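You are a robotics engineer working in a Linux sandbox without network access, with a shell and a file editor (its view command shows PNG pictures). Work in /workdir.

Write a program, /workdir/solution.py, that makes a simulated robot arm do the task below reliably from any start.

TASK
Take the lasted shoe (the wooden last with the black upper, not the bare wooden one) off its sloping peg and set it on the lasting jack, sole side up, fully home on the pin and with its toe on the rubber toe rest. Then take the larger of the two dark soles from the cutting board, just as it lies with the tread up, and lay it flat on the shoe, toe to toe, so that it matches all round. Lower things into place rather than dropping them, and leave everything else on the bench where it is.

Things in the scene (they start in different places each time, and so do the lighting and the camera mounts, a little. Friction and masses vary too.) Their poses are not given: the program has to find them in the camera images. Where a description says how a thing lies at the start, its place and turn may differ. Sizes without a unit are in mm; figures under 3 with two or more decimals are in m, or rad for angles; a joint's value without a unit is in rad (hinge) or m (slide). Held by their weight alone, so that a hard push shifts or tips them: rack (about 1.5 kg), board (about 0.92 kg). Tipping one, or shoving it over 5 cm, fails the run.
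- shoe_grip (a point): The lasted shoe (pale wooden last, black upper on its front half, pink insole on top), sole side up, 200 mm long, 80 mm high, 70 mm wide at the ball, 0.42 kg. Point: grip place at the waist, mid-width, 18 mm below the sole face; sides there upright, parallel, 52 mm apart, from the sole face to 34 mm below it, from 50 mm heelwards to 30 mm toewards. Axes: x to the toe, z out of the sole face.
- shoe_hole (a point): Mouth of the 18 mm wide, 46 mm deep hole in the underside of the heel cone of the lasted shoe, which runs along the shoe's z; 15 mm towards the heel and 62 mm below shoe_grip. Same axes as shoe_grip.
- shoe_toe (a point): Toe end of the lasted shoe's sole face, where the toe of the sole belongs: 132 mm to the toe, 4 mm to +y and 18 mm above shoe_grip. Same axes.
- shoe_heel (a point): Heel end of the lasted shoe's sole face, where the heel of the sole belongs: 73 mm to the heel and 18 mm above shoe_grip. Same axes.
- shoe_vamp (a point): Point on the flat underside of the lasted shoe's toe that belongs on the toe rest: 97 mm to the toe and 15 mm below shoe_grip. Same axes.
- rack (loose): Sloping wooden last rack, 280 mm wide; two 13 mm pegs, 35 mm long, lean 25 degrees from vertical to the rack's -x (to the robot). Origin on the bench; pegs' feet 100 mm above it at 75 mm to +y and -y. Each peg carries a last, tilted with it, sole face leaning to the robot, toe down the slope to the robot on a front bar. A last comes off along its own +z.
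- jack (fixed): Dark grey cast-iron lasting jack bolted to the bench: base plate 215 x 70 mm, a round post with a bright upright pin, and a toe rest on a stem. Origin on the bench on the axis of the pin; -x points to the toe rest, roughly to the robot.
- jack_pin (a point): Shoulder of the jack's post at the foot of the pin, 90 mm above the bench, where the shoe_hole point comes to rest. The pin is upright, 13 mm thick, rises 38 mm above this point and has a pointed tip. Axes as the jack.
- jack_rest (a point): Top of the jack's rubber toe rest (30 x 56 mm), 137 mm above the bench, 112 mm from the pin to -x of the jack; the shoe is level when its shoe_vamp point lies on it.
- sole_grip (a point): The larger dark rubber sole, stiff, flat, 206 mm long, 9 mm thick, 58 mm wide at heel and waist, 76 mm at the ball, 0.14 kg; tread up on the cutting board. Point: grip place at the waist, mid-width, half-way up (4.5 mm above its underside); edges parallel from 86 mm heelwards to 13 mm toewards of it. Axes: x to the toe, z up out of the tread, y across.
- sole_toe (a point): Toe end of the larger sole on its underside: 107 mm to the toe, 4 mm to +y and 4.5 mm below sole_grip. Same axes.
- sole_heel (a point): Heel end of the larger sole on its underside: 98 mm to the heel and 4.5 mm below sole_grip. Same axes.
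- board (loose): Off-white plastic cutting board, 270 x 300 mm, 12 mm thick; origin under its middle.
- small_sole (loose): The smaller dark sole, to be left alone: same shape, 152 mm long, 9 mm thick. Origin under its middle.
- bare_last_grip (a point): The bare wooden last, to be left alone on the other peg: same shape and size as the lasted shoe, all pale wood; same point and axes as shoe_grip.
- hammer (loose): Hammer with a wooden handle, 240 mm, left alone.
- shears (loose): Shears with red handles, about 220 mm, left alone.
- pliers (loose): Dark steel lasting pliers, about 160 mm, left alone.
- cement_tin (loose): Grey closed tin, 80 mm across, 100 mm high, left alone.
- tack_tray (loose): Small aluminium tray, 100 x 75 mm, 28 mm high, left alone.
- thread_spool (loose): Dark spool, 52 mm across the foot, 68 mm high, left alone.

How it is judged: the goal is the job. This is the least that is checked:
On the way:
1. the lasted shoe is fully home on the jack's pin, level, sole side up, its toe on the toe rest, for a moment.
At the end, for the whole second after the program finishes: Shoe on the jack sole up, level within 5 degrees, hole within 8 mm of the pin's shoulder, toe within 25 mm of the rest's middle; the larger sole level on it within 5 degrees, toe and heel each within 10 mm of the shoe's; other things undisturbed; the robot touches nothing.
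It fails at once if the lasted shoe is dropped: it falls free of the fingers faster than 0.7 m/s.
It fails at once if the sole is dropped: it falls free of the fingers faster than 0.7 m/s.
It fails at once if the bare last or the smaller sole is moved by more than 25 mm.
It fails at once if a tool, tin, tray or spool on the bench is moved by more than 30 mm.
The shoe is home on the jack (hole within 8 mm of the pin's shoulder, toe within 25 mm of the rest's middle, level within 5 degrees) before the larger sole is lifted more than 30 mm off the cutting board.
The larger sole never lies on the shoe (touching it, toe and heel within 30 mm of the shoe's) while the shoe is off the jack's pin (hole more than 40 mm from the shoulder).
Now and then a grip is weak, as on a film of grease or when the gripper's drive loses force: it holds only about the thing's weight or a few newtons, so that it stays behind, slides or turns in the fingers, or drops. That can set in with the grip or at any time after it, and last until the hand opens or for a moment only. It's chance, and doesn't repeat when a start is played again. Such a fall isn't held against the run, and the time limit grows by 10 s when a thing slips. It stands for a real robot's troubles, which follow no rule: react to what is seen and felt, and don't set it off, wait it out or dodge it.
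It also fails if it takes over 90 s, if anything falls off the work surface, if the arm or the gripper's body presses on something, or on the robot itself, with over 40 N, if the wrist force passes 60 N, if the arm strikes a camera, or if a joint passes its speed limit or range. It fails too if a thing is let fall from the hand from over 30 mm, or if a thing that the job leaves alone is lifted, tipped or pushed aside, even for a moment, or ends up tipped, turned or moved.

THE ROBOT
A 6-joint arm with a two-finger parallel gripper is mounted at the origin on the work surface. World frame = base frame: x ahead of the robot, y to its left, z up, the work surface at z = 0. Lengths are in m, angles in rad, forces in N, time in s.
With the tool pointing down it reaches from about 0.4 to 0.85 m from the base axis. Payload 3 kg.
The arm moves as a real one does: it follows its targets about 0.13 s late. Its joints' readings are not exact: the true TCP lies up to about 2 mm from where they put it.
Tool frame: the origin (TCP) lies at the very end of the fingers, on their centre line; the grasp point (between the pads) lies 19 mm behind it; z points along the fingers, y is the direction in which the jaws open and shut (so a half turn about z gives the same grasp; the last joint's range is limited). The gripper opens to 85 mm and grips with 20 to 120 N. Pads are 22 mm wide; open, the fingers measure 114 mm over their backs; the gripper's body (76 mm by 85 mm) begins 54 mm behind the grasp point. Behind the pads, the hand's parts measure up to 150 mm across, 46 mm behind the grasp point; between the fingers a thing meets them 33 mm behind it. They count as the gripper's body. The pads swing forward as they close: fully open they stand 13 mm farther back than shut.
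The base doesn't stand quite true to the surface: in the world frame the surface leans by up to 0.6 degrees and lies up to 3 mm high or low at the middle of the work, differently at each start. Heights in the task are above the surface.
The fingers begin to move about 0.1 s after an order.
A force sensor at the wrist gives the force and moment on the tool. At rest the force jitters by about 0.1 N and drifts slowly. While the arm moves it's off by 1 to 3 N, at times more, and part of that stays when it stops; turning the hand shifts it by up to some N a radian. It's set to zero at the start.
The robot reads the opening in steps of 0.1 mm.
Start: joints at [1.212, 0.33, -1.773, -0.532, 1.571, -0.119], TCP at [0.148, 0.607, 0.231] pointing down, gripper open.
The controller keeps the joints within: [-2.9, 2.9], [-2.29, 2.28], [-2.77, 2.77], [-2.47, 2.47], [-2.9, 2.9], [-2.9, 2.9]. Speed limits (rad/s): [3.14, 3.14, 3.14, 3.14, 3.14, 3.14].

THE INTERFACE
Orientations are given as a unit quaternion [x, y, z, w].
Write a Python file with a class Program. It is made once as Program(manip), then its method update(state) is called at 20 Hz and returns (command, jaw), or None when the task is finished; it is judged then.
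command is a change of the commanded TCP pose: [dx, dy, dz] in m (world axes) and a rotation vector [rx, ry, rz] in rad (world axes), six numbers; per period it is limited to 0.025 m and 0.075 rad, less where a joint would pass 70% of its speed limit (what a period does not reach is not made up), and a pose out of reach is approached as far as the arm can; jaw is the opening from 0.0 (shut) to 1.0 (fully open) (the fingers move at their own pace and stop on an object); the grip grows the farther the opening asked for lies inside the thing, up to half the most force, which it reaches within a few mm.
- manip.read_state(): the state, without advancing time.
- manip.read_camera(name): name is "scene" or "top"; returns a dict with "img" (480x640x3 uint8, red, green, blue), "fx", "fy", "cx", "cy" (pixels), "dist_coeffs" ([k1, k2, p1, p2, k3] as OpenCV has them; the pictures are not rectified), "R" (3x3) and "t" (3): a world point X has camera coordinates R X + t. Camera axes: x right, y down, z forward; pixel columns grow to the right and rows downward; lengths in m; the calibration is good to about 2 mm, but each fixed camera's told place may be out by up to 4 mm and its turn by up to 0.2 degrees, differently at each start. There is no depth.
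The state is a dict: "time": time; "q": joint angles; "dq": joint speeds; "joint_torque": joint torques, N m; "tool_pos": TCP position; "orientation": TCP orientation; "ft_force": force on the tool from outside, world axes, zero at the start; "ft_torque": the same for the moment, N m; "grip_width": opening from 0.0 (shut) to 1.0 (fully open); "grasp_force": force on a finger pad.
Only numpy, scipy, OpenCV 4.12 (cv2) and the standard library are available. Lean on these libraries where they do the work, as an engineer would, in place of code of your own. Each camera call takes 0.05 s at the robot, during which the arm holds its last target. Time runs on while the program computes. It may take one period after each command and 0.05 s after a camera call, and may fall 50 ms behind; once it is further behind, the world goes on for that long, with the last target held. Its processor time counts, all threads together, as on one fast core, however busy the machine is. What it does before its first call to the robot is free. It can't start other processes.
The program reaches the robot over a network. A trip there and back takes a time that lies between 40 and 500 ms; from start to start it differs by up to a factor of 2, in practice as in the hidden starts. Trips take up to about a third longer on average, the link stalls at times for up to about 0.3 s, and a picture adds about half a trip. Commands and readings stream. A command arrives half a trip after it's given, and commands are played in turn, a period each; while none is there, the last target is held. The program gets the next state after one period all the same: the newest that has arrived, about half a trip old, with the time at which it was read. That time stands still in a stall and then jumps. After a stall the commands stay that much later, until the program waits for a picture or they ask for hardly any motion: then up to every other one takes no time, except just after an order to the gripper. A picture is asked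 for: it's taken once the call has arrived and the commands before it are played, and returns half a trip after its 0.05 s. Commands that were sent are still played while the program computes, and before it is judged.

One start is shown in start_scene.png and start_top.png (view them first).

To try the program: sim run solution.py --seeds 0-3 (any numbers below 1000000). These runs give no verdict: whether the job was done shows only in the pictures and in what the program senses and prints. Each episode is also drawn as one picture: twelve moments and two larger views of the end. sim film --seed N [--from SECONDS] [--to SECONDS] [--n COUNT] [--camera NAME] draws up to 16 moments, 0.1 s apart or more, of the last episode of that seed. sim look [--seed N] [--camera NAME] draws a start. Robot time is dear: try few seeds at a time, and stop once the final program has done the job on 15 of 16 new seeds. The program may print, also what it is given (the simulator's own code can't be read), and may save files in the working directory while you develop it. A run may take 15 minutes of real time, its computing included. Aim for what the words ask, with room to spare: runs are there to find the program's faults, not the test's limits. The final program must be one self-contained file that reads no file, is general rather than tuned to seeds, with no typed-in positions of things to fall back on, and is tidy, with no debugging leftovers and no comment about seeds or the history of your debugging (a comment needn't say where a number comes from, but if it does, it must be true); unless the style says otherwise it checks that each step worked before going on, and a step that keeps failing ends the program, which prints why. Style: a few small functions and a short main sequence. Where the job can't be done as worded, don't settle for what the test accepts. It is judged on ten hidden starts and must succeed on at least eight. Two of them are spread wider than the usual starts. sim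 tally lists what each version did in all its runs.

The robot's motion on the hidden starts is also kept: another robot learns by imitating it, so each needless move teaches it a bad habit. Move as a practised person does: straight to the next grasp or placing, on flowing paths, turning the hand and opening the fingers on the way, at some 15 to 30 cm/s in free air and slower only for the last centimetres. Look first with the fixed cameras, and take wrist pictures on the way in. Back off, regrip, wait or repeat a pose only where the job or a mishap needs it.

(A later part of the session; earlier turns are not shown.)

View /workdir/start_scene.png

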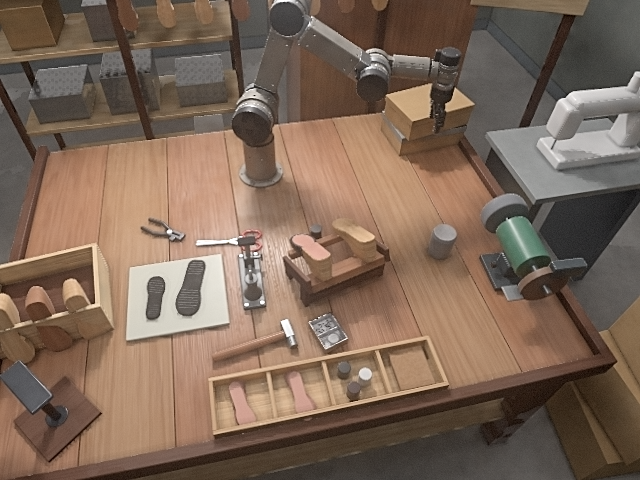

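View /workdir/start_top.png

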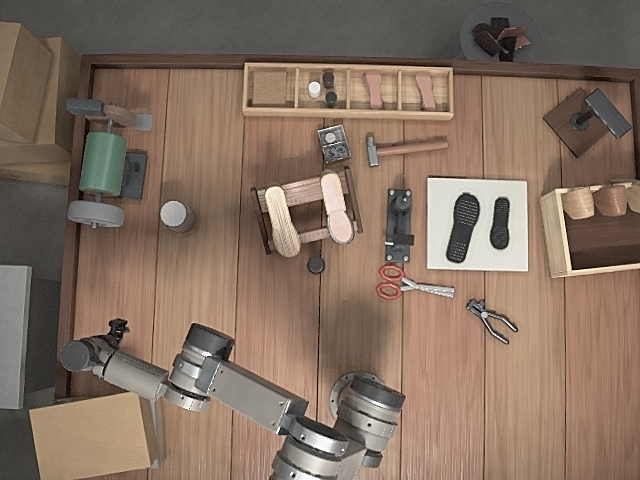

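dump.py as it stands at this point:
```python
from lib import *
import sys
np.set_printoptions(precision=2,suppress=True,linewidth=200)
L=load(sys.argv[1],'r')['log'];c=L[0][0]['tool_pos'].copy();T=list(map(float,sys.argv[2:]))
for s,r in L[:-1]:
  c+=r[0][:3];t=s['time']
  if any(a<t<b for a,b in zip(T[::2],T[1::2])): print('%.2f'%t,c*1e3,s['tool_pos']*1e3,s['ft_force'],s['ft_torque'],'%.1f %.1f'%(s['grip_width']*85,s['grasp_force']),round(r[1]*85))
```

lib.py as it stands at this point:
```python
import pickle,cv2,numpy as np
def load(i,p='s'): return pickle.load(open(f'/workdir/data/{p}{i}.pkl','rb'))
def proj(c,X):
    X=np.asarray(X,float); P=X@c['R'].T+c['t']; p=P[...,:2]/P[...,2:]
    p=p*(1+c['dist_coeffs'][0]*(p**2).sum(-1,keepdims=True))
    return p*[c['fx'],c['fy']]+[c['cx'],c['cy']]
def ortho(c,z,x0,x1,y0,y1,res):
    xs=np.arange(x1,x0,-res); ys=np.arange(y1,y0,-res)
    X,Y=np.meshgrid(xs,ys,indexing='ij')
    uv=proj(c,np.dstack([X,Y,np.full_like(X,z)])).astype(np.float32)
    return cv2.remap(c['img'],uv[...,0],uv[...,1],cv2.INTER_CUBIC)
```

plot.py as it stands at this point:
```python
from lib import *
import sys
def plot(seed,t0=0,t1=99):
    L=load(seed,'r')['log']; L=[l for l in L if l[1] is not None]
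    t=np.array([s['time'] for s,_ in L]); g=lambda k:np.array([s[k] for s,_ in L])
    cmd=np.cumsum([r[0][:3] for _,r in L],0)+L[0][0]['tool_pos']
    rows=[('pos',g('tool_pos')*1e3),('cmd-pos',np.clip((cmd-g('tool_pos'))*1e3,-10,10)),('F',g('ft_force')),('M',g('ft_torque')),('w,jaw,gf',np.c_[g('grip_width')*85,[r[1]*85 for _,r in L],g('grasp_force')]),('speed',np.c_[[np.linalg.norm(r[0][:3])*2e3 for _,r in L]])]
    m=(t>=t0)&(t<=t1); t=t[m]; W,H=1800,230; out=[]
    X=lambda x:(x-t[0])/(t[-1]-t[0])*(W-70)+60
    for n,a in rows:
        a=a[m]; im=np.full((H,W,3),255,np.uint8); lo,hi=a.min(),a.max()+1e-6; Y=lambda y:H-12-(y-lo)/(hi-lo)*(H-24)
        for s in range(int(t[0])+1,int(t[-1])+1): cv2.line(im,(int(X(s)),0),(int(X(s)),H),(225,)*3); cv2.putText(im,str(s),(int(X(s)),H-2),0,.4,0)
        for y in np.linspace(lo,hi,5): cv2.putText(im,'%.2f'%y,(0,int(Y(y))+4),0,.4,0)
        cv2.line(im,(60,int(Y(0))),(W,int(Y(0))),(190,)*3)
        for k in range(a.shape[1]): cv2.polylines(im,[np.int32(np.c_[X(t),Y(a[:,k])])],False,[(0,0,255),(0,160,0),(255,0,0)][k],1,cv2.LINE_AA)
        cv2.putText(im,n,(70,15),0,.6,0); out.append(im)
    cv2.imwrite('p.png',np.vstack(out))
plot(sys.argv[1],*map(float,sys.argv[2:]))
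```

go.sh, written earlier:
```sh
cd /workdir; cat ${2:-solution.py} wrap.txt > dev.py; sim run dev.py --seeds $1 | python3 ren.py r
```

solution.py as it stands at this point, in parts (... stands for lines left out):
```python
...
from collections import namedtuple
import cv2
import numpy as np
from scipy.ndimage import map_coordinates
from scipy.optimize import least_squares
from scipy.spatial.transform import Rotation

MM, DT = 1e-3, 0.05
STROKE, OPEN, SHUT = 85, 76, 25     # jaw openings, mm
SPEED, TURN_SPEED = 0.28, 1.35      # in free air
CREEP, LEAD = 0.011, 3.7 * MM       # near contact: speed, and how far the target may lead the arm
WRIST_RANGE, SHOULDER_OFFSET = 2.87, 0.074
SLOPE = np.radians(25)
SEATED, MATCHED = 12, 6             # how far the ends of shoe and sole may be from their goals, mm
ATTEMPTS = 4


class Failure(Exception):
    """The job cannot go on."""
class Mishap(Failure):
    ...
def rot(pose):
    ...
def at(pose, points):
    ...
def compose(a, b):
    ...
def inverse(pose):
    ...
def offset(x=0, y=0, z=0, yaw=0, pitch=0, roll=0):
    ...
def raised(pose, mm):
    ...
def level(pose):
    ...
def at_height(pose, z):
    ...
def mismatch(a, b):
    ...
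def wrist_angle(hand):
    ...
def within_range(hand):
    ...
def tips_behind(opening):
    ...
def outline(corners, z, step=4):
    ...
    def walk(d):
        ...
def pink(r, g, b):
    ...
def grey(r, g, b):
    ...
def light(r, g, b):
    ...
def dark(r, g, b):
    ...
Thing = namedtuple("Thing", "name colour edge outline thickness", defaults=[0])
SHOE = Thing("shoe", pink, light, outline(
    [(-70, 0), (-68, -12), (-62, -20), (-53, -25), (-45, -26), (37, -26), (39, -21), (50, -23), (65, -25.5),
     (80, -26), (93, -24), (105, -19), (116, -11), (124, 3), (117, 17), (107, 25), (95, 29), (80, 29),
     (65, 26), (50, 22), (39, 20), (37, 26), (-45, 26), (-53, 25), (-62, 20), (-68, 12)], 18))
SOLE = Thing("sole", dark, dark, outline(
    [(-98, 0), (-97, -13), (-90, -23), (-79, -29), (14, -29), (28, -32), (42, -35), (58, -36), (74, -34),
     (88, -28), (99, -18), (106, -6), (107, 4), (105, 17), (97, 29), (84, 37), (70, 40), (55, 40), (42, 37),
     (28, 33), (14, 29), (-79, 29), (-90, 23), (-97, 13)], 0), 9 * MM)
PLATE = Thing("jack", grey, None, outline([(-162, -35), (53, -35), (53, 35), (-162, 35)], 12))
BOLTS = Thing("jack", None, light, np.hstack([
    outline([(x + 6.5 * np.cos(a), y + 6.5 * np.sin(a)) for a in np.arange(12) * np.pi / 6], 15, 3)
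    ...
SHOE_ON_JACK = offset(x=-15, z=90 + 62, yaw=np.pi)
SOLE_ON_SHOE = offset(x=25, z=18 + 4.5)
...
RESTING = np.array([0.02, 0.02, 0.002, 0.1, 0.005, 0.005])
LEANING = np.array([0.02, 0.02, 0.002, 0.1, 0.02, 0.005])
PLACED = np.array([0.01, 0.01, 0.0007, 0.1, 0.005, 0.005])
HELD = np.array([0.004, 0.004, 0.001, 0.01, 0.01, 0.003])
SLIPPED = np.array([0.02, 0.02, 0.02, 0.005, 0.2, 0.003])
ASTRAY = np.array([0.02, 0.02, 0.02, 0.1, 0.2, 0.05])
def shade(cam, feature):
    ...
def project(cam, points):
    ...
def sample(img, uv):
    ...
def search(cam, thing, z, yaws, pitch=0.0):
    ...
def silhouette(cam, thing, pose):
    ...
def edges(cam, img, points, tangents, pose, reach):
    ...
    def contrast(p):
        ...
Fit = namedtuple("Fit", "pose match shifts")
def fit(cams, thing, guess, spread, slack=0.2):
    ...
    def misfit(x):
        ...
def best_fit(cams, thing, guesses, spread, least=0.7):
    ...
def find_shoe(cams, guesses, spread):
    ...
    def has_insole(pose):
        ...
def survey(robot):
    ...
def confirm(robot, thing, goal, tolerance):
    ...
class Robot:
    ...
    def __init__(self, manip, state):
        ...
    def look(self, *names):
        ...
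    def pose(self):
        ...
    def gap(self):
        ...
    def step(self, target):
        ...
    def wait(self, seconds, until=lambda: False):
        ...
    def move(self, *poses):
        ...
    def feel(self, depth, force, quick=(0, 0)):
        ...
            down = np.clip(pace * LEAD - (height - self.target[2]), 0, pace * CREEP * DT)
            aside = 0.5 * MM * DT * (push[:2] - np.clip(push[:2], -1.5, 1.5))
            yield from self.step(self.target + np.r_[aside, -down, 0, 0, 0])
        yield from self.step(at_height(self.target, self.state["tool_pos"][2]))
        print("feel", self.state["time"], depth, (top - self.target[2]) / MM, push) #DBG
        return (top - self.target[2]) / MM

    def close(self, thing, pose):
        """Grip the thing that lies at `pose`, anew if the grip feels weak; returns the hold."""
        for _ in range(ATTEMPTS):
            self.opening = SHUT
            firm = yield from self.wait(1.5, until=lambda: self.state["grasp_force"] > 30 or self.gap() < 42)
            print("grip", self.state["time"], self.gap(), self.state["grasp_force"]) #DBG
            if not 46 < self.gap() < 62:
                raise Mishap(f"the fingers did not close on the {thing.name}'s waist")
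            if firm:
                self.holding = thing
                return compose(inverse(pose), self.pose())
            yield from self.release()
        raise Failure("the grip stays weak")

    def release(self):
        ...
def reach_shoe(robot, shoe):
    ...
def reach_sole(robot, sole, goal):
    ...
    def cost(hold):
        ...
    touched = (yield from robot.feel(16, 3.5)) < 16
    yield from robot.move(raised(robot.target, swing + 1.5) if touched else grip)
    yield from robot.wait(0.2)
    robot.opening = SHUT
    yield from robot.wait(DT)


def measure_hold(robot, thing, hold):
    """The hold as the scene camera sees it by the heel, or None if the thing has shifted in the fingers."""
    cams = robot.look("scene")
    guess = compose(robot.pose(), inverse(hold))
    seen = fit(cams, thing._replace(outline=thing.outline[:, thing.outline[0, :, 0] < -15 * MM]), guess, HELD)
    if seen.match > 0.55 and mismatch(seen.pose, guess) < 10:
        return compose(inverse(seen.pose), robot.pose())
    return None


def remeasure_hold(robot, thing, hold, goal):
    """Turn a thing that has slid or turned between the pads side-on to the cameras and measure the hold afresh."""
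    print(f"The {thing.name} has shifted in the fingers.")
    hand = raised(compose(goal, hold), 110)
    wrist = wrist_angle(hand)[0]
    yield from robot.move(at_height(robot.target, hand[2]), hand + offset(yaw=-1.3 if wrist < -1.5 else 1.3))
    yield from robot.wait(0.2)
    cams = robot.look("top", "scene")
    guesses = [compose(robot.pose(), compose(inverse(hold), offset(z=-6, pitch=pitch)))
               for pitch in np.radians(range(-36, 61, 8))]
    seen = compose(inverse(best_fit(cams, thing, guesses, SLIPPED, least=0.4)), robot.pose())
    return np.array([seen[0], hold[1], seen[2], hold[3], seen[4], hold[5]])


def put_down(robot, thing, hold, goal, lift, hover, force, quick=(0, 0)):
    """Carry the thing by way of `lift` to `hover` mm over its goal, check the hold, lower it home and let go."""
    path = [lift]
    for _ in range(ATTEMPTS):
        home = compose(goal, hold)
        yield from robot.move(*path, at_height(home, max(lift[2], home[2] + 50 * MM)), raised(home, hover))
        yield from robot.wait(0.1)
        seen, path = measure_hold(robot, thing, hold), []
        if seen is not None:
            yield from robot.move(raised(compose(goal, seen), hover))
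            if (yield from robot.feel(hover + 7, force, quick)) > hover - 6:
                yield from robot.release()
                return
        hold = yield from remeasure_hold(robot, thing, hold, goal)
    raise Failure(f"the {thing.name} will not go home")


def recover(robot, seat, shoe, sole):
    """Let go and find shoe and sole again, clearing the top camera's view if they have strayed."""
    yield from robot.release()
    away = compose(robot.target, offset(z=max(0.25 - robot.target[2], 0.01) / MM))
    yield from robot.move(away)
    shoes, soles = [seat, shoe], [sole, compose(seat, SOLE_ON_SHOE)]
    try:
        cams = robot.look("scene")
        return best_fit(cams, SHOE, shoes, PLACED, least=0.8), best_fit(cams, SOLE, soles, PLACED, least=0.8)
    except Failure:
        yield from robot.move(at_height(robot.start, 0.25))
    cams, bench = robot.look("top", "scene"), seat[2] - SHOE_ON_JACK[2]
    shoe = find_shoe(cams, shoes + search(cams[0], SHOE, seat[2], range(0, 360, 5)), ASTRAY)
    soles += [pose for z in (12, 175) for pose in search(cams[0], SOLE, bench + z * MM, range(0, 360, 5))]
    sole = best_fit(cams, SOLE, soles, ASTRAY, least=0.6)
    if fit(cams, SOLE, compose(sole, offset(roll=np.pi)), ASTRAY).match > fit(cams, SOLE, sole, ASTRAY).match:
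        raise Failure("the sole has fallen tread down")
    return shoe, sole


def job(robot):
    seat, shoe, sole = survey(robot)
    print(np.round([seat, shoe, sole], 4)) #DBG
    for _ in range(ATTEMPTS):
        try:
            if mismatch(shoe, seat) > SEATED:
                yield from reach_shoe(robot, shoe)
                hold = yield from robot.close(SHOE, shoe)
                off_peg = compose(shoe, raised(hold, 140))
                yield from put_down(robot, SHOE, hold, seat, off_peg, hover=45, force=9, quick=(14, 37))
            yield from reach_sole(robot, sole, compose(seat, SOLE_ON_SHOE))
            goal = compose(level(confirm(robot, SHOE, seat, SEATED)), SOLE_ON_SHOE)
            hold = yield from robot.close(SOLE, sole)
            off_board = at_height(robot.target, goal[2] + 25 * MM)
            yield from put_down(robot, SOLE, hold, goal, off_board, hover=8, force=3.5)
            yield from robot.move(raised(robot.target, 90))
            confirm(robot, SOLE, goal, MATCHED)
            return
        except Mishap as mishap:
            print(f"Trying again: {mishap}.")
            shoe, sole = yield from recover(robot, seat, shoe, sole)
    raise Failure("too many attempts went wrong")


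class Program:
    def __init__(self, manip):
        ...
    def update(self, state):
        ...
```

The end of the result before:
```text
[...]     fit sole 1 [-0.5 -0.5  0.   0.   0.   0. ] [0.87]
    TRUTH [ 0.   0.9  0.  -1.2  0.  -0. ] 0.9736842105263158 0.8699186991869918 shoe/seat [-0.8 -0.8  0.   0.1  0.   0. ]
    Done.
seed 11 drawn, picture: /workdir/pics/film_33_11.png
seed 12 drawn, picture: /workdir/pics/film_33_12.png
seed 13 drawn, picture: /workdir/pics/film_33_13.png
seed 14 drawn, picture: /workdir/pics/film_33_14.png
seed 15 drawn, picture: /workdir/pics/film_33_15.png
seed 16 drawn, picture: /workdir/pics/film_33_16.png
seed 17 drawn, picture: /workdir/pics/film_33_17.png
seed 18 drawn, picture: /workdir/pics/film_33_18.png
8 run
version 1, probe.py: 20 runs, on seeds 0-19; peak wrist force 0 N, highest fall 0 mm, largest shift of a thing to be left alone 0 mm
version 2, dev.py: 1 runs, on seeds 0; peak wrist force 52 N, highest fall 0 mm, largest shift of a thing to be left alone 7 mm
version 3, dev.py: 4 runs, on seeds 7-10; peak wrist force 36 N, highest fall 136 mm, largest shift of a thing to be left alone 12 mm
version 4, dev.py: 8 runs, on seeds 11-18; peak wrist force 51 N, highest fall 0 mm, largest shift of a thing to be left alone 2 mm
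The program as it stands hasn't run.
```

```bash
cd /workdir; python3 dump.py 16 4 4.4 8.2 9.4; echo; python3 dump.py 17 4.2 5.3 11.5 12.8; python3 - <<'E'
from lib import *
for i in range(11,19):
    L=load(i,'r')['log'];F=np.array([s['ft_force'] for s,_ in L]);t=np.array([s['time'] for s,_ in L]);n=np.linalg.norm(F,axis=1)
    print(i,[(round(t[k],1),int(n[k])) for k in range(5,len(t)-5) if n[k]>18 and n[k]==n[k-5:k+6].max() and n[k]!=n[k-1]])
E
python3 plot.py 18 
```

View /workdir/p.png

```text
4.03 [470.71 311.24 120.23] [470.04 311.92 121.75] [-1.98  1.41 -1.01] [-0.    0.37 -0.01] 65.7 0.0 25
4.06 [470.71 311.24 120.23] [470.17 311.87 121.57] [-1.88  1.33 -1.21] [-0.02  0.35 -0.02] 60.9 0.0 25
4.13 [470.66 311.22 120.35] [470.45 311.91 121.6 ] [-1.48  4.06 -0.43] [0.08 0.37 0.18] 51.2 62.4 25
4.17 [470.42 311.13 120.92] [470.52 311.88 121.62] [-5.32  0.5   6.37] [-0.14  0.44 -0.08] 51.2 62.8 25
4.22 [469.79 310.91 122.38] [470.52 311.88 121.62] [-5.14  0.48  6.7 ] [-0.19  0.4  -0.13] 51.2 62.9 25
4.28 [468.6  310.48 125.18] [470.52 311.88 121.62] [-5.38  0.47  6.95] [-0.18  0.41 -0.11] 51.2 62.9 25
4.33 [466.7  309.79 129.65] [470.52 311.88 121.62] [-5.2   0.57  6.84] [-0.17  0.42 -0.12] 51.2 62.8 25
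4.38 [464.04 308.83 135.9 ] [470.52 311.88 121.62] [-5.28  0.41  6.91] [-0.18  0.41 -0.12] 51.2 62.8 25
8.22 [574.41  14.45 166.13] [574.52  14.44 169.83] [-1.62  0.22 -4.62] [ 0.07 -0.   -0.05] 51.1 66.0 25
8.27 [574.41  14.45 165.64] [574.51  14.43 169.34] [-1.98  0.36 -5.11] [ 0.08  0.01 -0.05] 51.1 66.0 25
8.32 [574.41  14.45 165.11] [574.5   14.44 168.81] [-2.02  0.74 -4.75] [ 0.08  0.01 -0.05] 51.1 66.0 25
8.37 [574.41  14.45 164.56] [574.49  14.44 168.25] [-1.82  0.55 -4.58] [ 0.08  0.   -0.04] 51.1 66.0 25
8.41 [574.41  14.45 164.13] [574.48  14.44 167.83] [-1.78  0.34 -4.48] [ 0.09  0.   -0.04] 51.1 66.0 25
8.46 [574.41  14.45 163.69] [574.48  14.44 167.39] [-2.34  0.53 -5.1 ] [ 0.08 -0.   -0.05] 51.1 66.0 25
8.51 [574.41  14.45 163.27] [574.49  14.44 166.97] [-1.92  0.64 -4.9 ] [ 0.08  0.01 -0.05] 51.1 66.0 25
8.56 [574.41  14.45 162.82] [574.49  14.44 166.52] [-1.92  0.89 -4.81] [ 0.09  0.01 -0.06] 51.1 66.0 25
8.60 [574.41  14.45 162.41] [574.5   14.44 166.11] [-1.98  0.77 -4.44] [ 0.08  0.02 -0.07] 51.1 66.0 25
8.67 [574.41  14.45 161.86] [574.49  14.44 165.43] [-1.88  0.41 -4.59] [ 0.06  0.03 -0.07] 51.1 66.0 25
8.71 [574.41  14.45 161.33] [574.48  14.43 165.03] [-2.49  0.15 -4.61] [ 0.01  0.13 -0.06] 51.1 66.0 25
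8.76 [574.41  14.45 160.89] [574.49  14.42 164.59] [-3.14 -0.44 -3.6 ] [-0.13  0.31 -0.05] 51.1 65.9 25
8.82 [574.39  14.45 160.4 ] [574.49  14.38 164.1 ] [-4.18 -1.04 -2.35] [-0.26  0.59 -0.05] 51.1 66.0 25
8.86 [574.34  14.42 160.06] [574.49  14.34 163.76] [-5.46 -2.34 -1.14] [-0.48  0.86 -0.04] 51.1 66.1 25
8.92 [574.23  14.35 159.59] [574.5   14.31 163.29] [-7.72 -3.81  0.72] [-0.81  1.27 -0.03] 51.1 66.3 25
8.96 [574.08  14.25 159.22] [574.51  14.29 162.92] [-9.52 -5.16  2.26] [-1.09  1.67 -0.03] 51.1 66.5 25
9.01 [574.08  14.25 162.49] [574.51  14.26 162.49] [-11.6   -6.31   4.65] [-1.43  2.15 -0.04] 51.1 66.7 25
9.06 [574.08  14.25 162.56] [574.51  14.23 162.08] [-13.72  -7.88   6.51] [-1.78  2.64 -0.03] 51.1 67.0 25
9.12 [574.08  14.25 162.89] [574.44  14.07 161.56] [-14.15  -7.74   6.88] [-1.77  2.67 -0.03] 51.1 67.1 25
9.16 [574.08  14.25 163.76] [574.41  13.98 161.23] [-15.18  -8.71   7.93] [-1.87  2.88 -0.01] 51.1 67.1 25
9.20 [574.08  14.25 165.41] [574.35  13.89 160.92] [-15.71  -9.34   7.96] [-1.99  2.94 -0.02] 51.1 67.1 25
9.25 [574.08  14.25 168.05] [574.21  13.72 160.67] [-12.04  -5.9   -0.62] [-1.27  2.23 -0.01] 51.1 66.9 25
9.30 [574.08  14.25 171.75] [574.2   13.62 160.66] [-12.06  -5.32  -1.46] [-1.25  2.33  0.  ] 51.1 66.6 25
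9.36 [574.08  14.25 176.43] [574.2   13.55 160.67] [-12.24  -5.74  -0.97] [-1.3   2.36 -0.  ] 51.1 66.6 25

4.21 [560.17 220.34 117.68] [559.78 220.05 119.75] [ 1.99 -0.11  0.51] [-0.11  0.34  0.08] 73.7 0.0 25
4.27 [560.17 220.34 117.68] [559.99 220.1  119.26] [ 1.72 -0.42  0.94] [-0.12  0.33  0.07] 65.7 0.0 25
4.31 [560.17 220.34 117.68] [560.18 220.   119.1 ] [ 1.98 -0.72  3.06] [-0.24  0.15 -0.  ] 59.7 0.7 25
4.37 [560.12 220.33 117.8 ] [560.71 219.47 119.5 ] [-7.82  6.22 20.39] [ 1.15  0.48 -0.19] 51.2 54.2 25
4.41 [559.88 220.24 118.37] [560.77 219.56 119.55] [ 2.55 -0.98  2.47] [-0.25  0.26  0.08] 51.2 62.5 25
4.46 [559.26 220.03 119.83] [560.77 219.56 119.53] [ 1.65 -1.57  5.73] [-0.27  0.12  0.06] 51.2 62.7 25
4.52 [558.07 219.62 122.64] [560.77 219.56 119.49] [-0.71 -2.54 15.33] [-0.2  -0.16  0.05] 51.2 63.7 25
4.56 [556.17 218.97 127.13] [560.73 219.53 119.38] [ 1.29 -2.24  3.68] [-0.28  0.28 -0.31] 51.2 61.5 25
4.61 [553.51 218.05 133.41] [560.76 219.39 119.3 ] [ 3.08 -1.26  2.43] [-0.15  0.05 -0.16] 51.2 62.0 25
4.67 [550.15 216.9  141.37] [560.74 219.39 119.26] [ 3.16 -0.81 -0.91] [-0.15  0.25 -0.14] 51.5 26.2 25
4.71 [546.21 215.54 150.67] [560.75 219.38 119.28] [ 3.08 -0.73 -1.7 ] [-0.16  0.33 -0.14] 51.5 23.3 25
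4.75 [541.89 214.06 160.87] [561.11 219.47 121.17] [ 2.69 -0.41 -1.42] [-0.19  0.38 -0.11] 51.5 22.7 25
4.82 [537.39 212.51 171.52] [559.48 219.03 125.69] [ 3.67 -3.96 -1.84] [-0.62  0.16 -0.29] 51.5 21.0 25
4.87 [532.83 210.94 182.28] [557.16 218.43 130.73] [ 6.08 -5.32 -1.17] [-0.98  0.07 -0.46] 51.5 17.3 25
4.90 [528.27 209.37 193.05] [555.23 217.96 134.87] [ 7.44 -3.02 -3.2 ] [-0.95  0.21 -0.48] 50.9 67.8 25
4.96 [523.78 207.67 203.7 ] [551.24 216.99 143.74] [ 5.11 -3.22 -5.66] [-1.07  0.36 -0.51] 50.9 67.9 25
5.02 [519.56 205.48 213.9 ] [546.74 215.91 154.53] [ 4.87 -4.   -5.5 ] [-0.99  0.38 -0.46] 50.9 68.0 25
5.07 [515.86 202.3  223.2 ] [542.53 215.   164.73] [ 3.37 -1.44 -3.68] [-0.22  0.57  0.07] 50.9 68.2 25
5.11 [512.94 197.63 231.16] [538.89 214.11 173.55] [ 1.71 -1.31 -2.9 ] [-0.2   0.59  0.07] 50.9 68.2 25
5.16 [511.01 191.12 237.44] [534.37 213.03 184.27] [ 0.49 -2.17 -3.15] [-0.15  0.58  0.09] 50.9 68.2 25
5.22 [510.12 182.63 241.92] [529.12 211.51 196.77] [ 1.45 -0.76 -2.03] [-0.14  0.61  0.1 ] 50.9 68.2 25
5.26 [510.21 172.3  244.74] [525.55 210.03 205.47] [ 1.95  0.5  -3.34] [-0.12  0.6   0.1 ] 50.9 68.2 25
11.51 [529.42 -16.34 143.95] [529.4  -17.86 153.2 ] [ 0.92  0.21 -3.57] [ 0.07 -0.01  0.04] 50.9 68.1 25
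11.55 [529.34 -16.32 143.03] [529.82 -17.94 152.28] [ 0.98 -0.2  -3.75] [ 0.05 -0.01  0.05] 50.9 68.1 25
11.59 [529.25 -16.31 141.69] [529.8  -17.69 150.94] [ 0.7  -0.84 -3.87] [ 0.08 -0.01  0.06] 50.9 68.1 25
11.65 [529.16 -16.31 140.31] [529.69 -17.38 149.05] [ 0.49 -1.28 -3.77] [ 0.06 -0.01  0.04] 50.9 68.1 25
11.70 [529.08 -16.3  138.94] [529.62 -17.29 147.56] [ 0.96 -0.62 -4.16] [ 0.06 -0.02  0.04] 50.9 68.1 25
11.75 [529.   -16.27 137.56] [529.55 -17.17 146.14] [ 1.18  0.17 -4.22] [ 0.07 -0.01  0.06] 50.9 68.1 25
11.80 [528.93 -16.25 136.19] [529.46 -17.08 144.86] [ 1.65 -0.31 -4.22] [ 0.06 -0.02  0.05] 50.9 68.1 25
11.86 [528.87 -16.25 134.81] [529.39 -17.04 143.41] [ 1.82 -0.78 -3.52] [-0.04 -0.08  0.03] 50.9 68.1 25
11.91 [528.82 -16.24 133.44] [529.35 -17.04 142.14] [ 2.35 -1.03 -3.91] [-0.14 -0.15  0.01] 50.9 68.2 25
11.96 [528.74 -16.17 133.44] [529.47 -17.04 141.05] [0.8  1.85 4.75] [ 0.12  0.6  -0.06] 50.9 69.1 25
12.01 [528.74 -16.13 133.44] [529.78 -16.86 140.11] [ 5.78  0.45 -5.94] [ 0.53 -1.12  0.05] 50.9 68.0 25
12.06 [528.78 -16.05 133.44] [529.97 -16.59 138.87] [8.94 2.44 2.6 ] [ 0.46 -1.2  -0.01] 50.9 68.7 25
12.11 [528.78 -16.05 137.93] [530.25 -16.52 137.93] [ 4.39  5.16 13.18] [ 0.8   0.61 -0.19] 50.9 70.2 25
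12.14 [528.78 -16.05 138.02] [530.6  -16.58 137.69] [-12.82   3.17  35.43] [ 0.96  3.86 -0.23] 50.9 73.0 25
12.21 [528.78 -16.05 138.46] [531.14 -16.68 137.6 ] [-12.83   1.55  37.44] [ 0.92  3.5  -0.19] 50.9 73.4 25
12.24 [528.78 -16.05 139.57] [531.28 -16.72 137.6 ] [-13.75   1.58  38.81] [ 0.8   3.66 -0.17] 50.9 73.6 25
12.31 [528.78 -16.05 141.72] [531.35 -16.73 137.61] [-12.49   1.17  37.03] [ 0.7   3.48 -0.19] 50.9 73.6 25
12.35 [528.78 -16.05 145.14] [531.35 -16.73 137.62] [-12.42   1.01  36.98] [ 0.7   3.46 -0.19] 50.9 73.6 25
12.41 [528.78 -16.05 149.92] [531.05 -16.65 137.69] [12.08  1.01 19.86] [ 0.23 -1.25  0.14] 50.9 71.3 25
12.45 [528.78 -16.05 155.99] [530.62 -16.61 137.69] [11.17 -1.27 17.15] [-0.16 -1.15  0.24] 50.9 71.1 25
12.50 [528.78 -16.05 163.07] [530.18 -16.54 137.95] [35.77 -4.08  2.9 ] [-1.   -6.1   0.64] 50.9 69.4 25
12.56 [528.78 -16.05 170.85] [529.74 -16.67 139.07] [ 45.23  -4.69 -11.1 ] [-1.   -8.8   0.72] 50.9 67.7 25
12.61 [528.78 -16.05 178.96] [529.   -16.72 140.62] [ 39.98 -16.41 -16.79] [-3.36 -8.37  0.19] 50.9 67.5 25
12.65 [528.78 -16.05 187.17] [528.15 -16.71 142.59] [ 35.32 -17.84 -19.25] [-3.66 -7.83 -0.59] 50.9 67.7 25
12.71 [528.78 -16.05 195.37] [526.8  -17.33 146.81] [ 15.34 -18.95  -9.35] [-4.08 -3.05 -0.74] 50.9 68.8 25
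12.75 [528.78 -16.04 203.49] [526.59 -17.37 151.33] [ 16.88 -17.69  -9.15] [-4.19 -3.26 -0.75] 50.9 68.7 25
11 [(np.float64(11.4), 25), (np.float64(17.3), 31), (np.float64(24.1), 21)]
12 [(np.float64(13.4), 43), (np.float64(18.0), 30), (np.float64(26.0), 28)]
13 [(np.float64(13.3), 29), (np.float64(18.7), 29)]
14 [(np.float64(10.9), 28), (np.float64(21.4), 21)]
15 [(np.float64(11.9), 25), (np.float64(16.9), 25), (np.float64(23.0), 35)]
16 [(np.float64(9.2), 19), (np.float64(19.3), 27), (np.float64(23.8), 35), (np.float64(29.9), 35)]
17 [(np.float64(4.4), 22), (np.float64(12.2), 41), (np.float64(12.6), 46), (np.float64(22.1), 27), (np.float64(26.6), 26), (np.float64(32.8), 33)]
18 [(np.float64(13.8), 50), (np.float64(18.8), 40), (np.float64(25.2), 40)]
```

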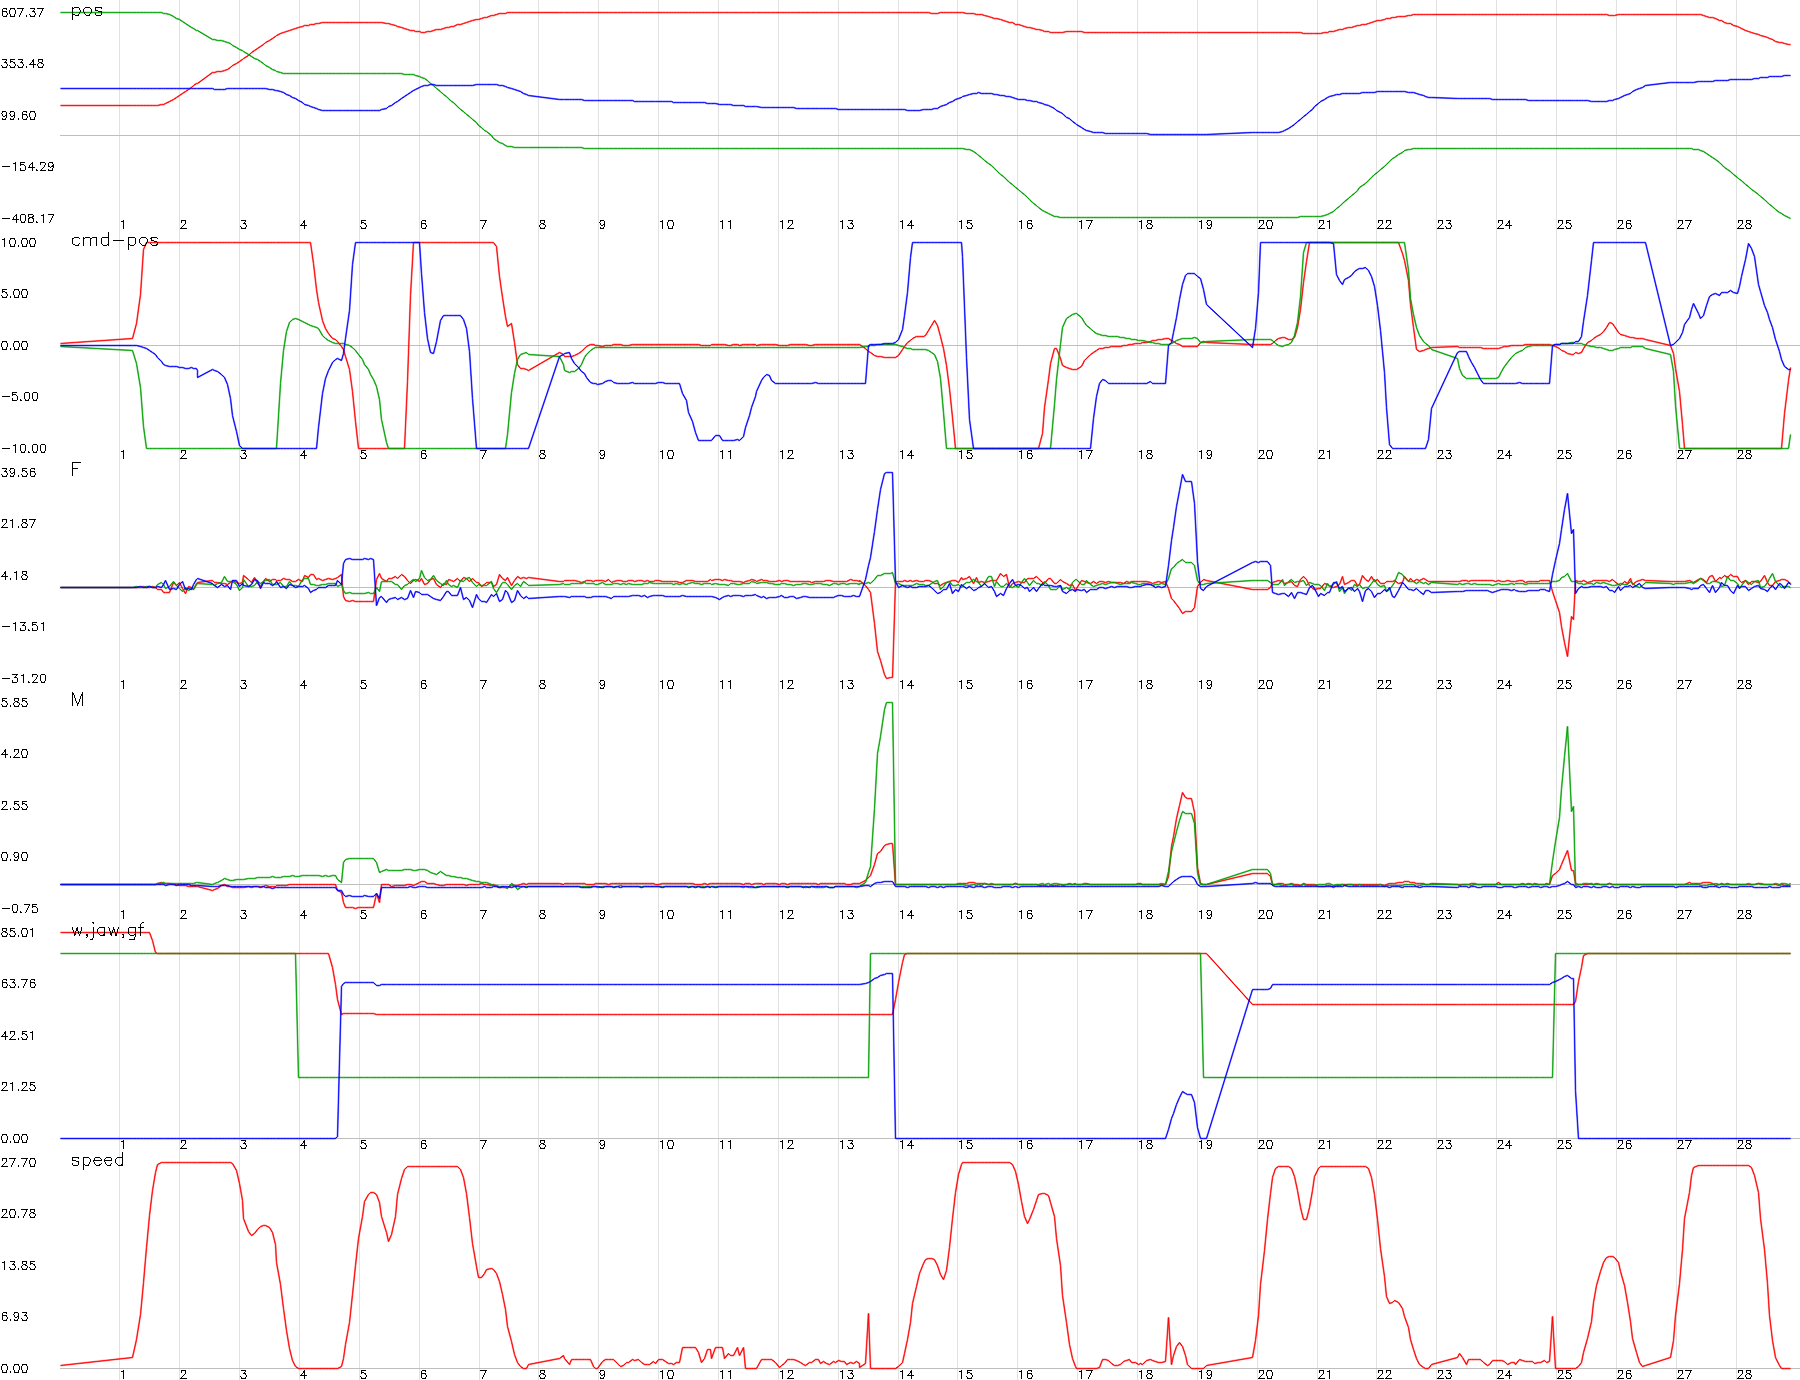

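```bash
cd /workdir; python3 - <<'E'
from lib import *
for i in [0]+list(range(7,19)):
    L=load(i,'r')['log'];g=np.array([s['grasp_force'] for s,_ in L]);w=np.array([s['grip_width']*85 for s,_ in L])
    on=np.flatnonzero((g[1:]>30)&(g[:-1]<=30)&(w[1:]<60))+1; o=[];last=-99
    for k in on:
        if k-last<60: continue
        last=k;o.append(f"first {g[k]:.1f} next {g[k+1]:.1f} {g[k+2]:.1f} carry {g[k+1:k+60].min():.1f}..{g[k+1:k+60].max():.1f} end {g[min(k+60,len(g)-1)]:.1f} w {w[k+2]:.1f}>{w[min(k+60,len(g)-1)]:.1f}")
    print(i,' | '.join(o))
E
```

```text
0 first 63.1 next 62.7 62.7 carry 62.7..63.7 end 63.6 w 51.0>51.0 | first 64.2 next 64.3 64.2 carry 63.6..64.4 end 63.6 w 55.8>55.4
7 first 63.2 next 63.8 63.8 carry 60.9..69.4 end 69.3 w 51.1>50.9 | first 61.6 next 61.6 61.6 carry 0.0..63.5 end 0.0 w 55.0>70.9
8 first 63.3 next 63.5 63.6 carry 63.0..63.6 end 63.1 w 51.2>51.2 | first 45.9 next 62.0 62.0 carry 62.0..63.6 end 63.6 w 55.2>55.2
9 first 62.4 next 62.8 63.2 carry 62.7..63.2 end 63.0 w 51.1>51.1 | first 62.4 next 62.0 62.0 carry 62.0..63.5 end 63.5 w 55.2>55.0
10 first 62.9 next 64.1 64.0 carry 62.9..64.1 end 63.3 w 51.1>51.1 | first 61.5 next 61.1 61.1 carry 61.1..63.5 end 63.5 w 55.2>54.9
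11 first 62.2 next 62.5 62.5 carry 62.5..63.3 end 63.3 w 51.1>51.1 | first 61.5 next 61.5 61.6 carry 61.5..63.5 end 63.5 w 55.2>55.0
12 first 63.1 next 63.2 63.3 carry 62.9..63.3 end 63.0 w 51.2>51.1 | first 61.6 next 61.6 61.6 carry 61.6..63.5 end 63.5 w 55.2>55.0
13 first 62.7 next 63.2 63.2 carry 63.1..63.5 end 63.4 w 51.2>51.1 | first 61.3 next 61.3 61.3 carry 50.9..63.8 end 50.9 w 55.0>55.4
14 first 62.7 next 62.8 62.8 carry 62.8..63.4 end 63.3 w 51.2>51.1 | first 61.1 next 61.1 61.2 carry 61.1..63.4 end 63.4 w 54.9>54.6
15 first 63.3 next 63.7 63.7 carry 63.0..63.7 end 63.1 w 51.2>51.1 | first 61.5 next 61.5 61.5 carry 61.5..63.5 end 63.4 w 54.9>54.8
16 first 62.4 next 62.8 62.9 carry 62.8..63.3 end 63.3 w 51.2>51.1 | first 61.9 next 61.9 61.9 carry 61.9..63.6 end 63.5 w 55.2>55.2
17 first 54.2 next 62.5 62.7 carry 17.3..68.6 end 68.6 w 51.2>50.9 | first 61.1 next 61.1 61.1 carry 61.1..63.5 end 63.5 w 55.0>54.9
18 first 62.7 next 63.7 64.0 carry 62.9..64.0 end 63.3 w 51.2>51.1 | first 61.5 next 61.5 61.5 carry 61.5..63.5 end 63.5 w 55.2>55.0
```

```bash
cd /workdir; python3 - <<'E'
s=open('solution.py').read()
def rep(a,b):
    global s
    assert s.count(a)==1,(a,s.count(a)); s=s.replace(a,b)
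def between(a,b,new):
    global s
    i=s.index(a); j=s.index(b,i); s=s[:i]+new+s[j:]
rep('CREEP, LEAD = 0.011, 3.7 * MM ','CREEP, LEAD = 0.010, 2.9 * MM ')
rep('SLOPE = np.radians(25)','PAD_FORCE = 63.3                    # of a sound grip; it rises when the shoe slides to the fingertips\nSLOPE = np.radians(25)')
between('    def feel(','    def close(','''    def feel(self, depth, force, pace=lambda sunk: 1):
        """Sink by up to `depth` mm, giving way to side forces, and stop on contact; returns the depth reached.

        The target never runs far ahead of the arm, which bounds the force however late the readings come."""
        top = self.target[2]
        yield from self.wait(1, until=lambda: self.state["tool_pos"][2] - top < LEAD * pace(0))
        zero = self.state["ft_force"]
        for _ in range(int(4 * depth * MM / CREEP / DT)):
            push, height = self.state["ft_force"] - zero, self.state["tool_pos"][2]
            if push[2] > force or top - height > depth * MM:
                break
            gear = pace((top - self.target[2]) / MM)
            down = np.clip(gear * LEAD - (height - self.target[2]), 0, gear * CREEP * DT)
            aside = 0.5 * MM * DT * (push[:2] - np.clip(push[:2], -1.5, 1.5))
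            yield from self.step(self.target + np.r_[aside, -down, 0, 0, 0])
        print("feel", self.state["time"], depth, (top - height) / MM, push) #DBG
        yield from self.step(at_height(self.target, height))
        return (top - height) / MM

''')
between('def measure_hold(','def remeasure_hold(','''def measure_hold(robot, thing, hold, play):
    """The hold as the scene camera sees it by the heel, or None if that is over `play` mm from `hold`."""
    cams = robot.look("scene")
    guess = compose(robot.pose(), inverse(hold))
    seen = fit(cams, thing._replace(outline=thing.outline[:, thing.outline[0, :, 0] < -15 * MM]), guess, HELD)
    if seen.match > 0.5 and mismatch(seen.pose, guess) < play:
        return compose(inverse(seen.pose), robot.pose())
    return None


''')
between('def put_down(','def recover(','''def onto_pin(sunk):
    """Pace of the shoe: careful while the pin's tip finds the hole, brisk down the pin, slow to land."""
    return 1.5 if sunk < 14 else 3.5 if sunk < 36 else 1


def put_down(robot, thing, hold, goal, lift, hover, force, play, pace=lambda sunk: 1):
    """Carry the thing by way of `lift` over its goal, check the hold, feel down the last `hover` mm and let go."""
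    path, pad_force = [lift], PAD_FORCE
    for _ in range(ATTEMPTS):
        over = raised(compose(goal, hold), hover + 20)
        yield from robot.move(*path, at_height(over, max(lift[2], over[2] + 20 * MM)), over)
        yield from robot.wait(0.1)
        seen = measure_hold(robot, thing, hold, play)
        slid = thing is SHOE and robot.state["grasp_force"] > pad_force + 1.5
        if seen is not None and not slid:
            yield from robot.move(raised(compose(goal, seen), hover))
            if (yield from robot.feel(hover + 9, force, pace)) > hover - 18:
                yield from robot.release()
                return
        hold = yield from remeasure_hold(robot, thing, hold, goal)
        path, pad_force = [], robot.state["grasp_force"]
    raise Failure(f"the {thing.name} will not go home")


''')
rep('hover=45, force=9, quick=(14, 37)','hover=42, force=8, play=6.5, pace=onto_pin')
rep('hover=8, force=3.5)','hover=6, force=3, play=10)')
rep('hand = raised(compose(goal, hold), 110)','hand = raised(level(compose(goal, hold)), 110)')
open('solution.py','w').write(s)
E
cat > inj.py <<'E'
# dev only: fault injection. Appends a wrapper that overrides the jaw for a while after the n-th grip.
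import sys
n,t0,t1,gap=sys.argv[1:5]
s=open('solution.py').read()+f'''
_Q=Program
class Program(_Q):
    grips=0; k=None; prev=1
    def update(s,st):
        r=_Q.update(s,st)
        if r is None: return r
        if r[1]<.4 and s.prev>.4:
            s.grips+=1
            if s.grips=={n}: s.k=0
        s.prev=r[1]
        if s.k is not None:
            if s.k or st['grasp_force']>30: s.k+=1
            if {t0}<s.k*.05<={t1}: return r[0],{gap}/85
        return r
'''
open('solution_i.py','w').write(s)
E
F='grep -v -e ^\ *\[ -e fit.jack -e blue -e printed'
python3 inj.py 1 0.01 0.7 56; bash go.sh 1 solution_i.py | grep -v -e '^ *\[' -e 'fit jack' -e blue
python3 inj.py 2 0.01 0.5 61; bash go.sh 2 solution_i.py | grep -v -e '^ *\[' -e 'fit jack' -e blue
python3 inj.py 2 0.5 0.9 61; bash go.sh 3 solution_i.py | grep -v -e '^ *\[' -e 'fit jack' -e blue
```

```text
seed 1: ran (32.47 s, 0.69 s of it while the program computed)
  peaks (forces smoothed over 0.04 s; joint_speed as a share of its limit): {'wrist_N': 22.36, 'joint_speed': 0.3}
  printed:
    fit shoe 2 [-4.1 -0.8 -2.6 -1.6 -0.8 -0. ] [0.9  0.97]
    fit sole 2 [-0.2 -1.4 -1.8  0.8 -0.  -0. ] [0.98 1.  ]
    grip 4.1167 51.372248243559724 61.746291518211365
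    Trying again: the shoe slipped out of the fingers.
    fit shoe 1 [ 17.6 -16.   -0.   -1.2  -0.   -0. ] [0.42]
    fit shoe 1 [ 2.2  4.1  0.  -1.3 -0.1 -0.1] [0.97]
    fit sole 1 [ 0.7 -1.2  0.  -0.1 -0.1  0. ] [1.]
    grip 8.4833 51.2418618266979 52.60764956474304
    Trying again: the shoe slipped out of the fingers.
    fit shoe 1 [ 18.3 -16.6  -0.   -0.6  -0.   -0. ] [0.46]
    fit shoe 1 [ 2.2  3.7  0.   0.4 -0.1 -0. ] [0.81]
    fit sole 1 [-0.  -0.1  0.  -0.1 -0.   0. ] [1.]
    grip 12.5 51.2418618266979 50.199955701828
    fit shoe 1 [ 3.2  2.3 -0.1  0.  -0.1 -0. ] [0.75]
    feel 19.1333 51 39.46417972037264 [ 0.22379662 -2.78065407  8.68873579]
    feel 23.4833 16 5.761533822951625 [-1.24646276  1.69234617  6.05749436]
    fit shoe 1 [ 4.9 -0.4  0.  -0.5 -0.1 -0. ] [0.97]
    confirm 5.034375046780597
    grip 24.4583 55.41422716627635 63.408955335617065
    fit sole 1 [ 1.   2.3 -0.   0.1 -0.   0. ] [1.]
    feel 29.45 15 8.300806087153944 [-2.77107874  0.25271423  5.09344092]
    fit sole 1 [ 3.3 -0.3 -0.   0.  -0.  -0. ] [0.8]
    confirm 3.33642117253544
    Done.
seed 1 drawn, picture: /workdir/pics/film_34_1.png
1 run
seed 2: ran (35.67 s, 0.47 s of it while the program computed)
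  peaks (forces smoothed over 0.04 s; joint_speed as a share of its limit): {'wrist_N': 21.28, 'joint_speed': 0.26}
  printed:
    fit shoe 2 [ 2.4 -2.1  0.4 -4.5 -0.6 -0. ] [0.89 0.98]
    fit sole 2 [ 0.1  2.9 -0.3 -0.9  0.  -0. ] [0.99 1.  ]
    grip 4.425 51.11147540983607 63.7590765953064
    fit shoe 1 [-1.6  3.2  0.1  0.1  0.1  0. ] [0.97]
    feel 12.5167 51 44.71554595835966 [-2.01796958  0.37122613  8.23313501]
    feel 18.2583 16 11.950144084260241 [-2.62225646  1.33346639  7.43712476]
    fit shoe 1 [ 1.8 -1.5  0.   0.6 -0.  -0. ] [0.96]
    confirm 3.257233091529385
    grip 19.375 55.1534543325527 61.16650342941284
    Trying again: the sole slipped out of the fingers.
    fit shoe 1 [ 1.8 -1.4  0.   0.6 -0.  -0. ] [0.98]
    fit sole 1 [ 1.   3.5 -0.   0.1  0.   0. ] [1.]
    feel 26.4583 16 11.913938121448561 [-3.47492977  1.91430694  8.44158547]
    fit shoe 1 [ 2.1 -1.4  0.   0.7 -0.  -0. ] [0.96]
    confirm 3.5024664768089733
    grip 27.5417 55.1534543325527 61.1168110370636
    fit sole 1 [-0.4  0.5  0.  -0.   0.  -0. ] [0.92]
    feel 32.375 15 5.006090256974155 [-3.74146269  1.41594853  6.56962477]
    fit sole 1 [ 2.1  1.2 -0.1  0.5  0.1 -0. ] [0.93]
    confirm 2.840980233191321
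    Done.
seed 2 drawn, picture: /workdir/pics/film_35_2.png
1 run
seed 3: ran (33.22 s, 0.59 s of it while the program computed)
  peaks (forces smoothed over 0.04 s; joint_speed as a share of its limit): {'wrist_N': 31.15, 'joint_speed': 0.26}
  printed:
    fit shoe 2 [ 1.4  0.6 -1.2 -1.8 -0.3 -0. ] [0.92 0.91]
    fit shoe 2 [-9.8  3.9  0.1  7.7 -0.2  0. ] [0.48 0.  ]
    fit sole 2 [ 1.9  1.9 -0.6  0.5  0.1  0. ] [0.99 1.  ]
    grip 4.3167 51.2418618266979 63.346112966537476
    fit shoe 1 [ 0.8 -0.3 -0.  -0.  -0.  -0. ] [0.94]
    feel 11.8833 51 44.82227805379796 [-2.1038378   1.68580123  8.96920314]
    feel 16.9333 16 9.96677871915805 [-4.74492249  2.37179393  9.16344623]
    fit shoe 1 [ 2.4 -1.4  0.   0.2 -0.  -0. ] [0.98]
    confirm 3.065272382288457
    grip 17.9833 55.41422716627635 61.80870294570923
    Trying again: the sole slipped out of the fingers.
    fit shoe 1 [ 2.3 -1.3  0.   0.2 -0.  -0. ] [0.97]
    fit sole 1 [-0.4 -3.5 -0.   1.8  0.   0. ] [1.]
    feel 24.4833 16 9.963465051348267 [-4.24963755  2.25687113 11.13612539]
    fit shoe 1 [ 2.3 -1.5  0.   0.1 -0.  -0. ] [0.97]
    confirm 2.999910107073826
    grip 25.5083 55.283840749414516 61.68694496154785
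    fit sole 1 [ 1.1 -3.  -0.1 -0.  -0.   0. ] [0.98]
    feel 30.1583 15 6.751949489003872 [-2.31055009 -1.49329077  5.229382  ]
    fit sole 1 [ 2.1 -0.  -0.   0.   0.   0. ] [0.87]
    confirm 2.1692343971765267
    Done.
seed 3 drawn, picture: /workdir/pics/film_36_3.png
1 run
```

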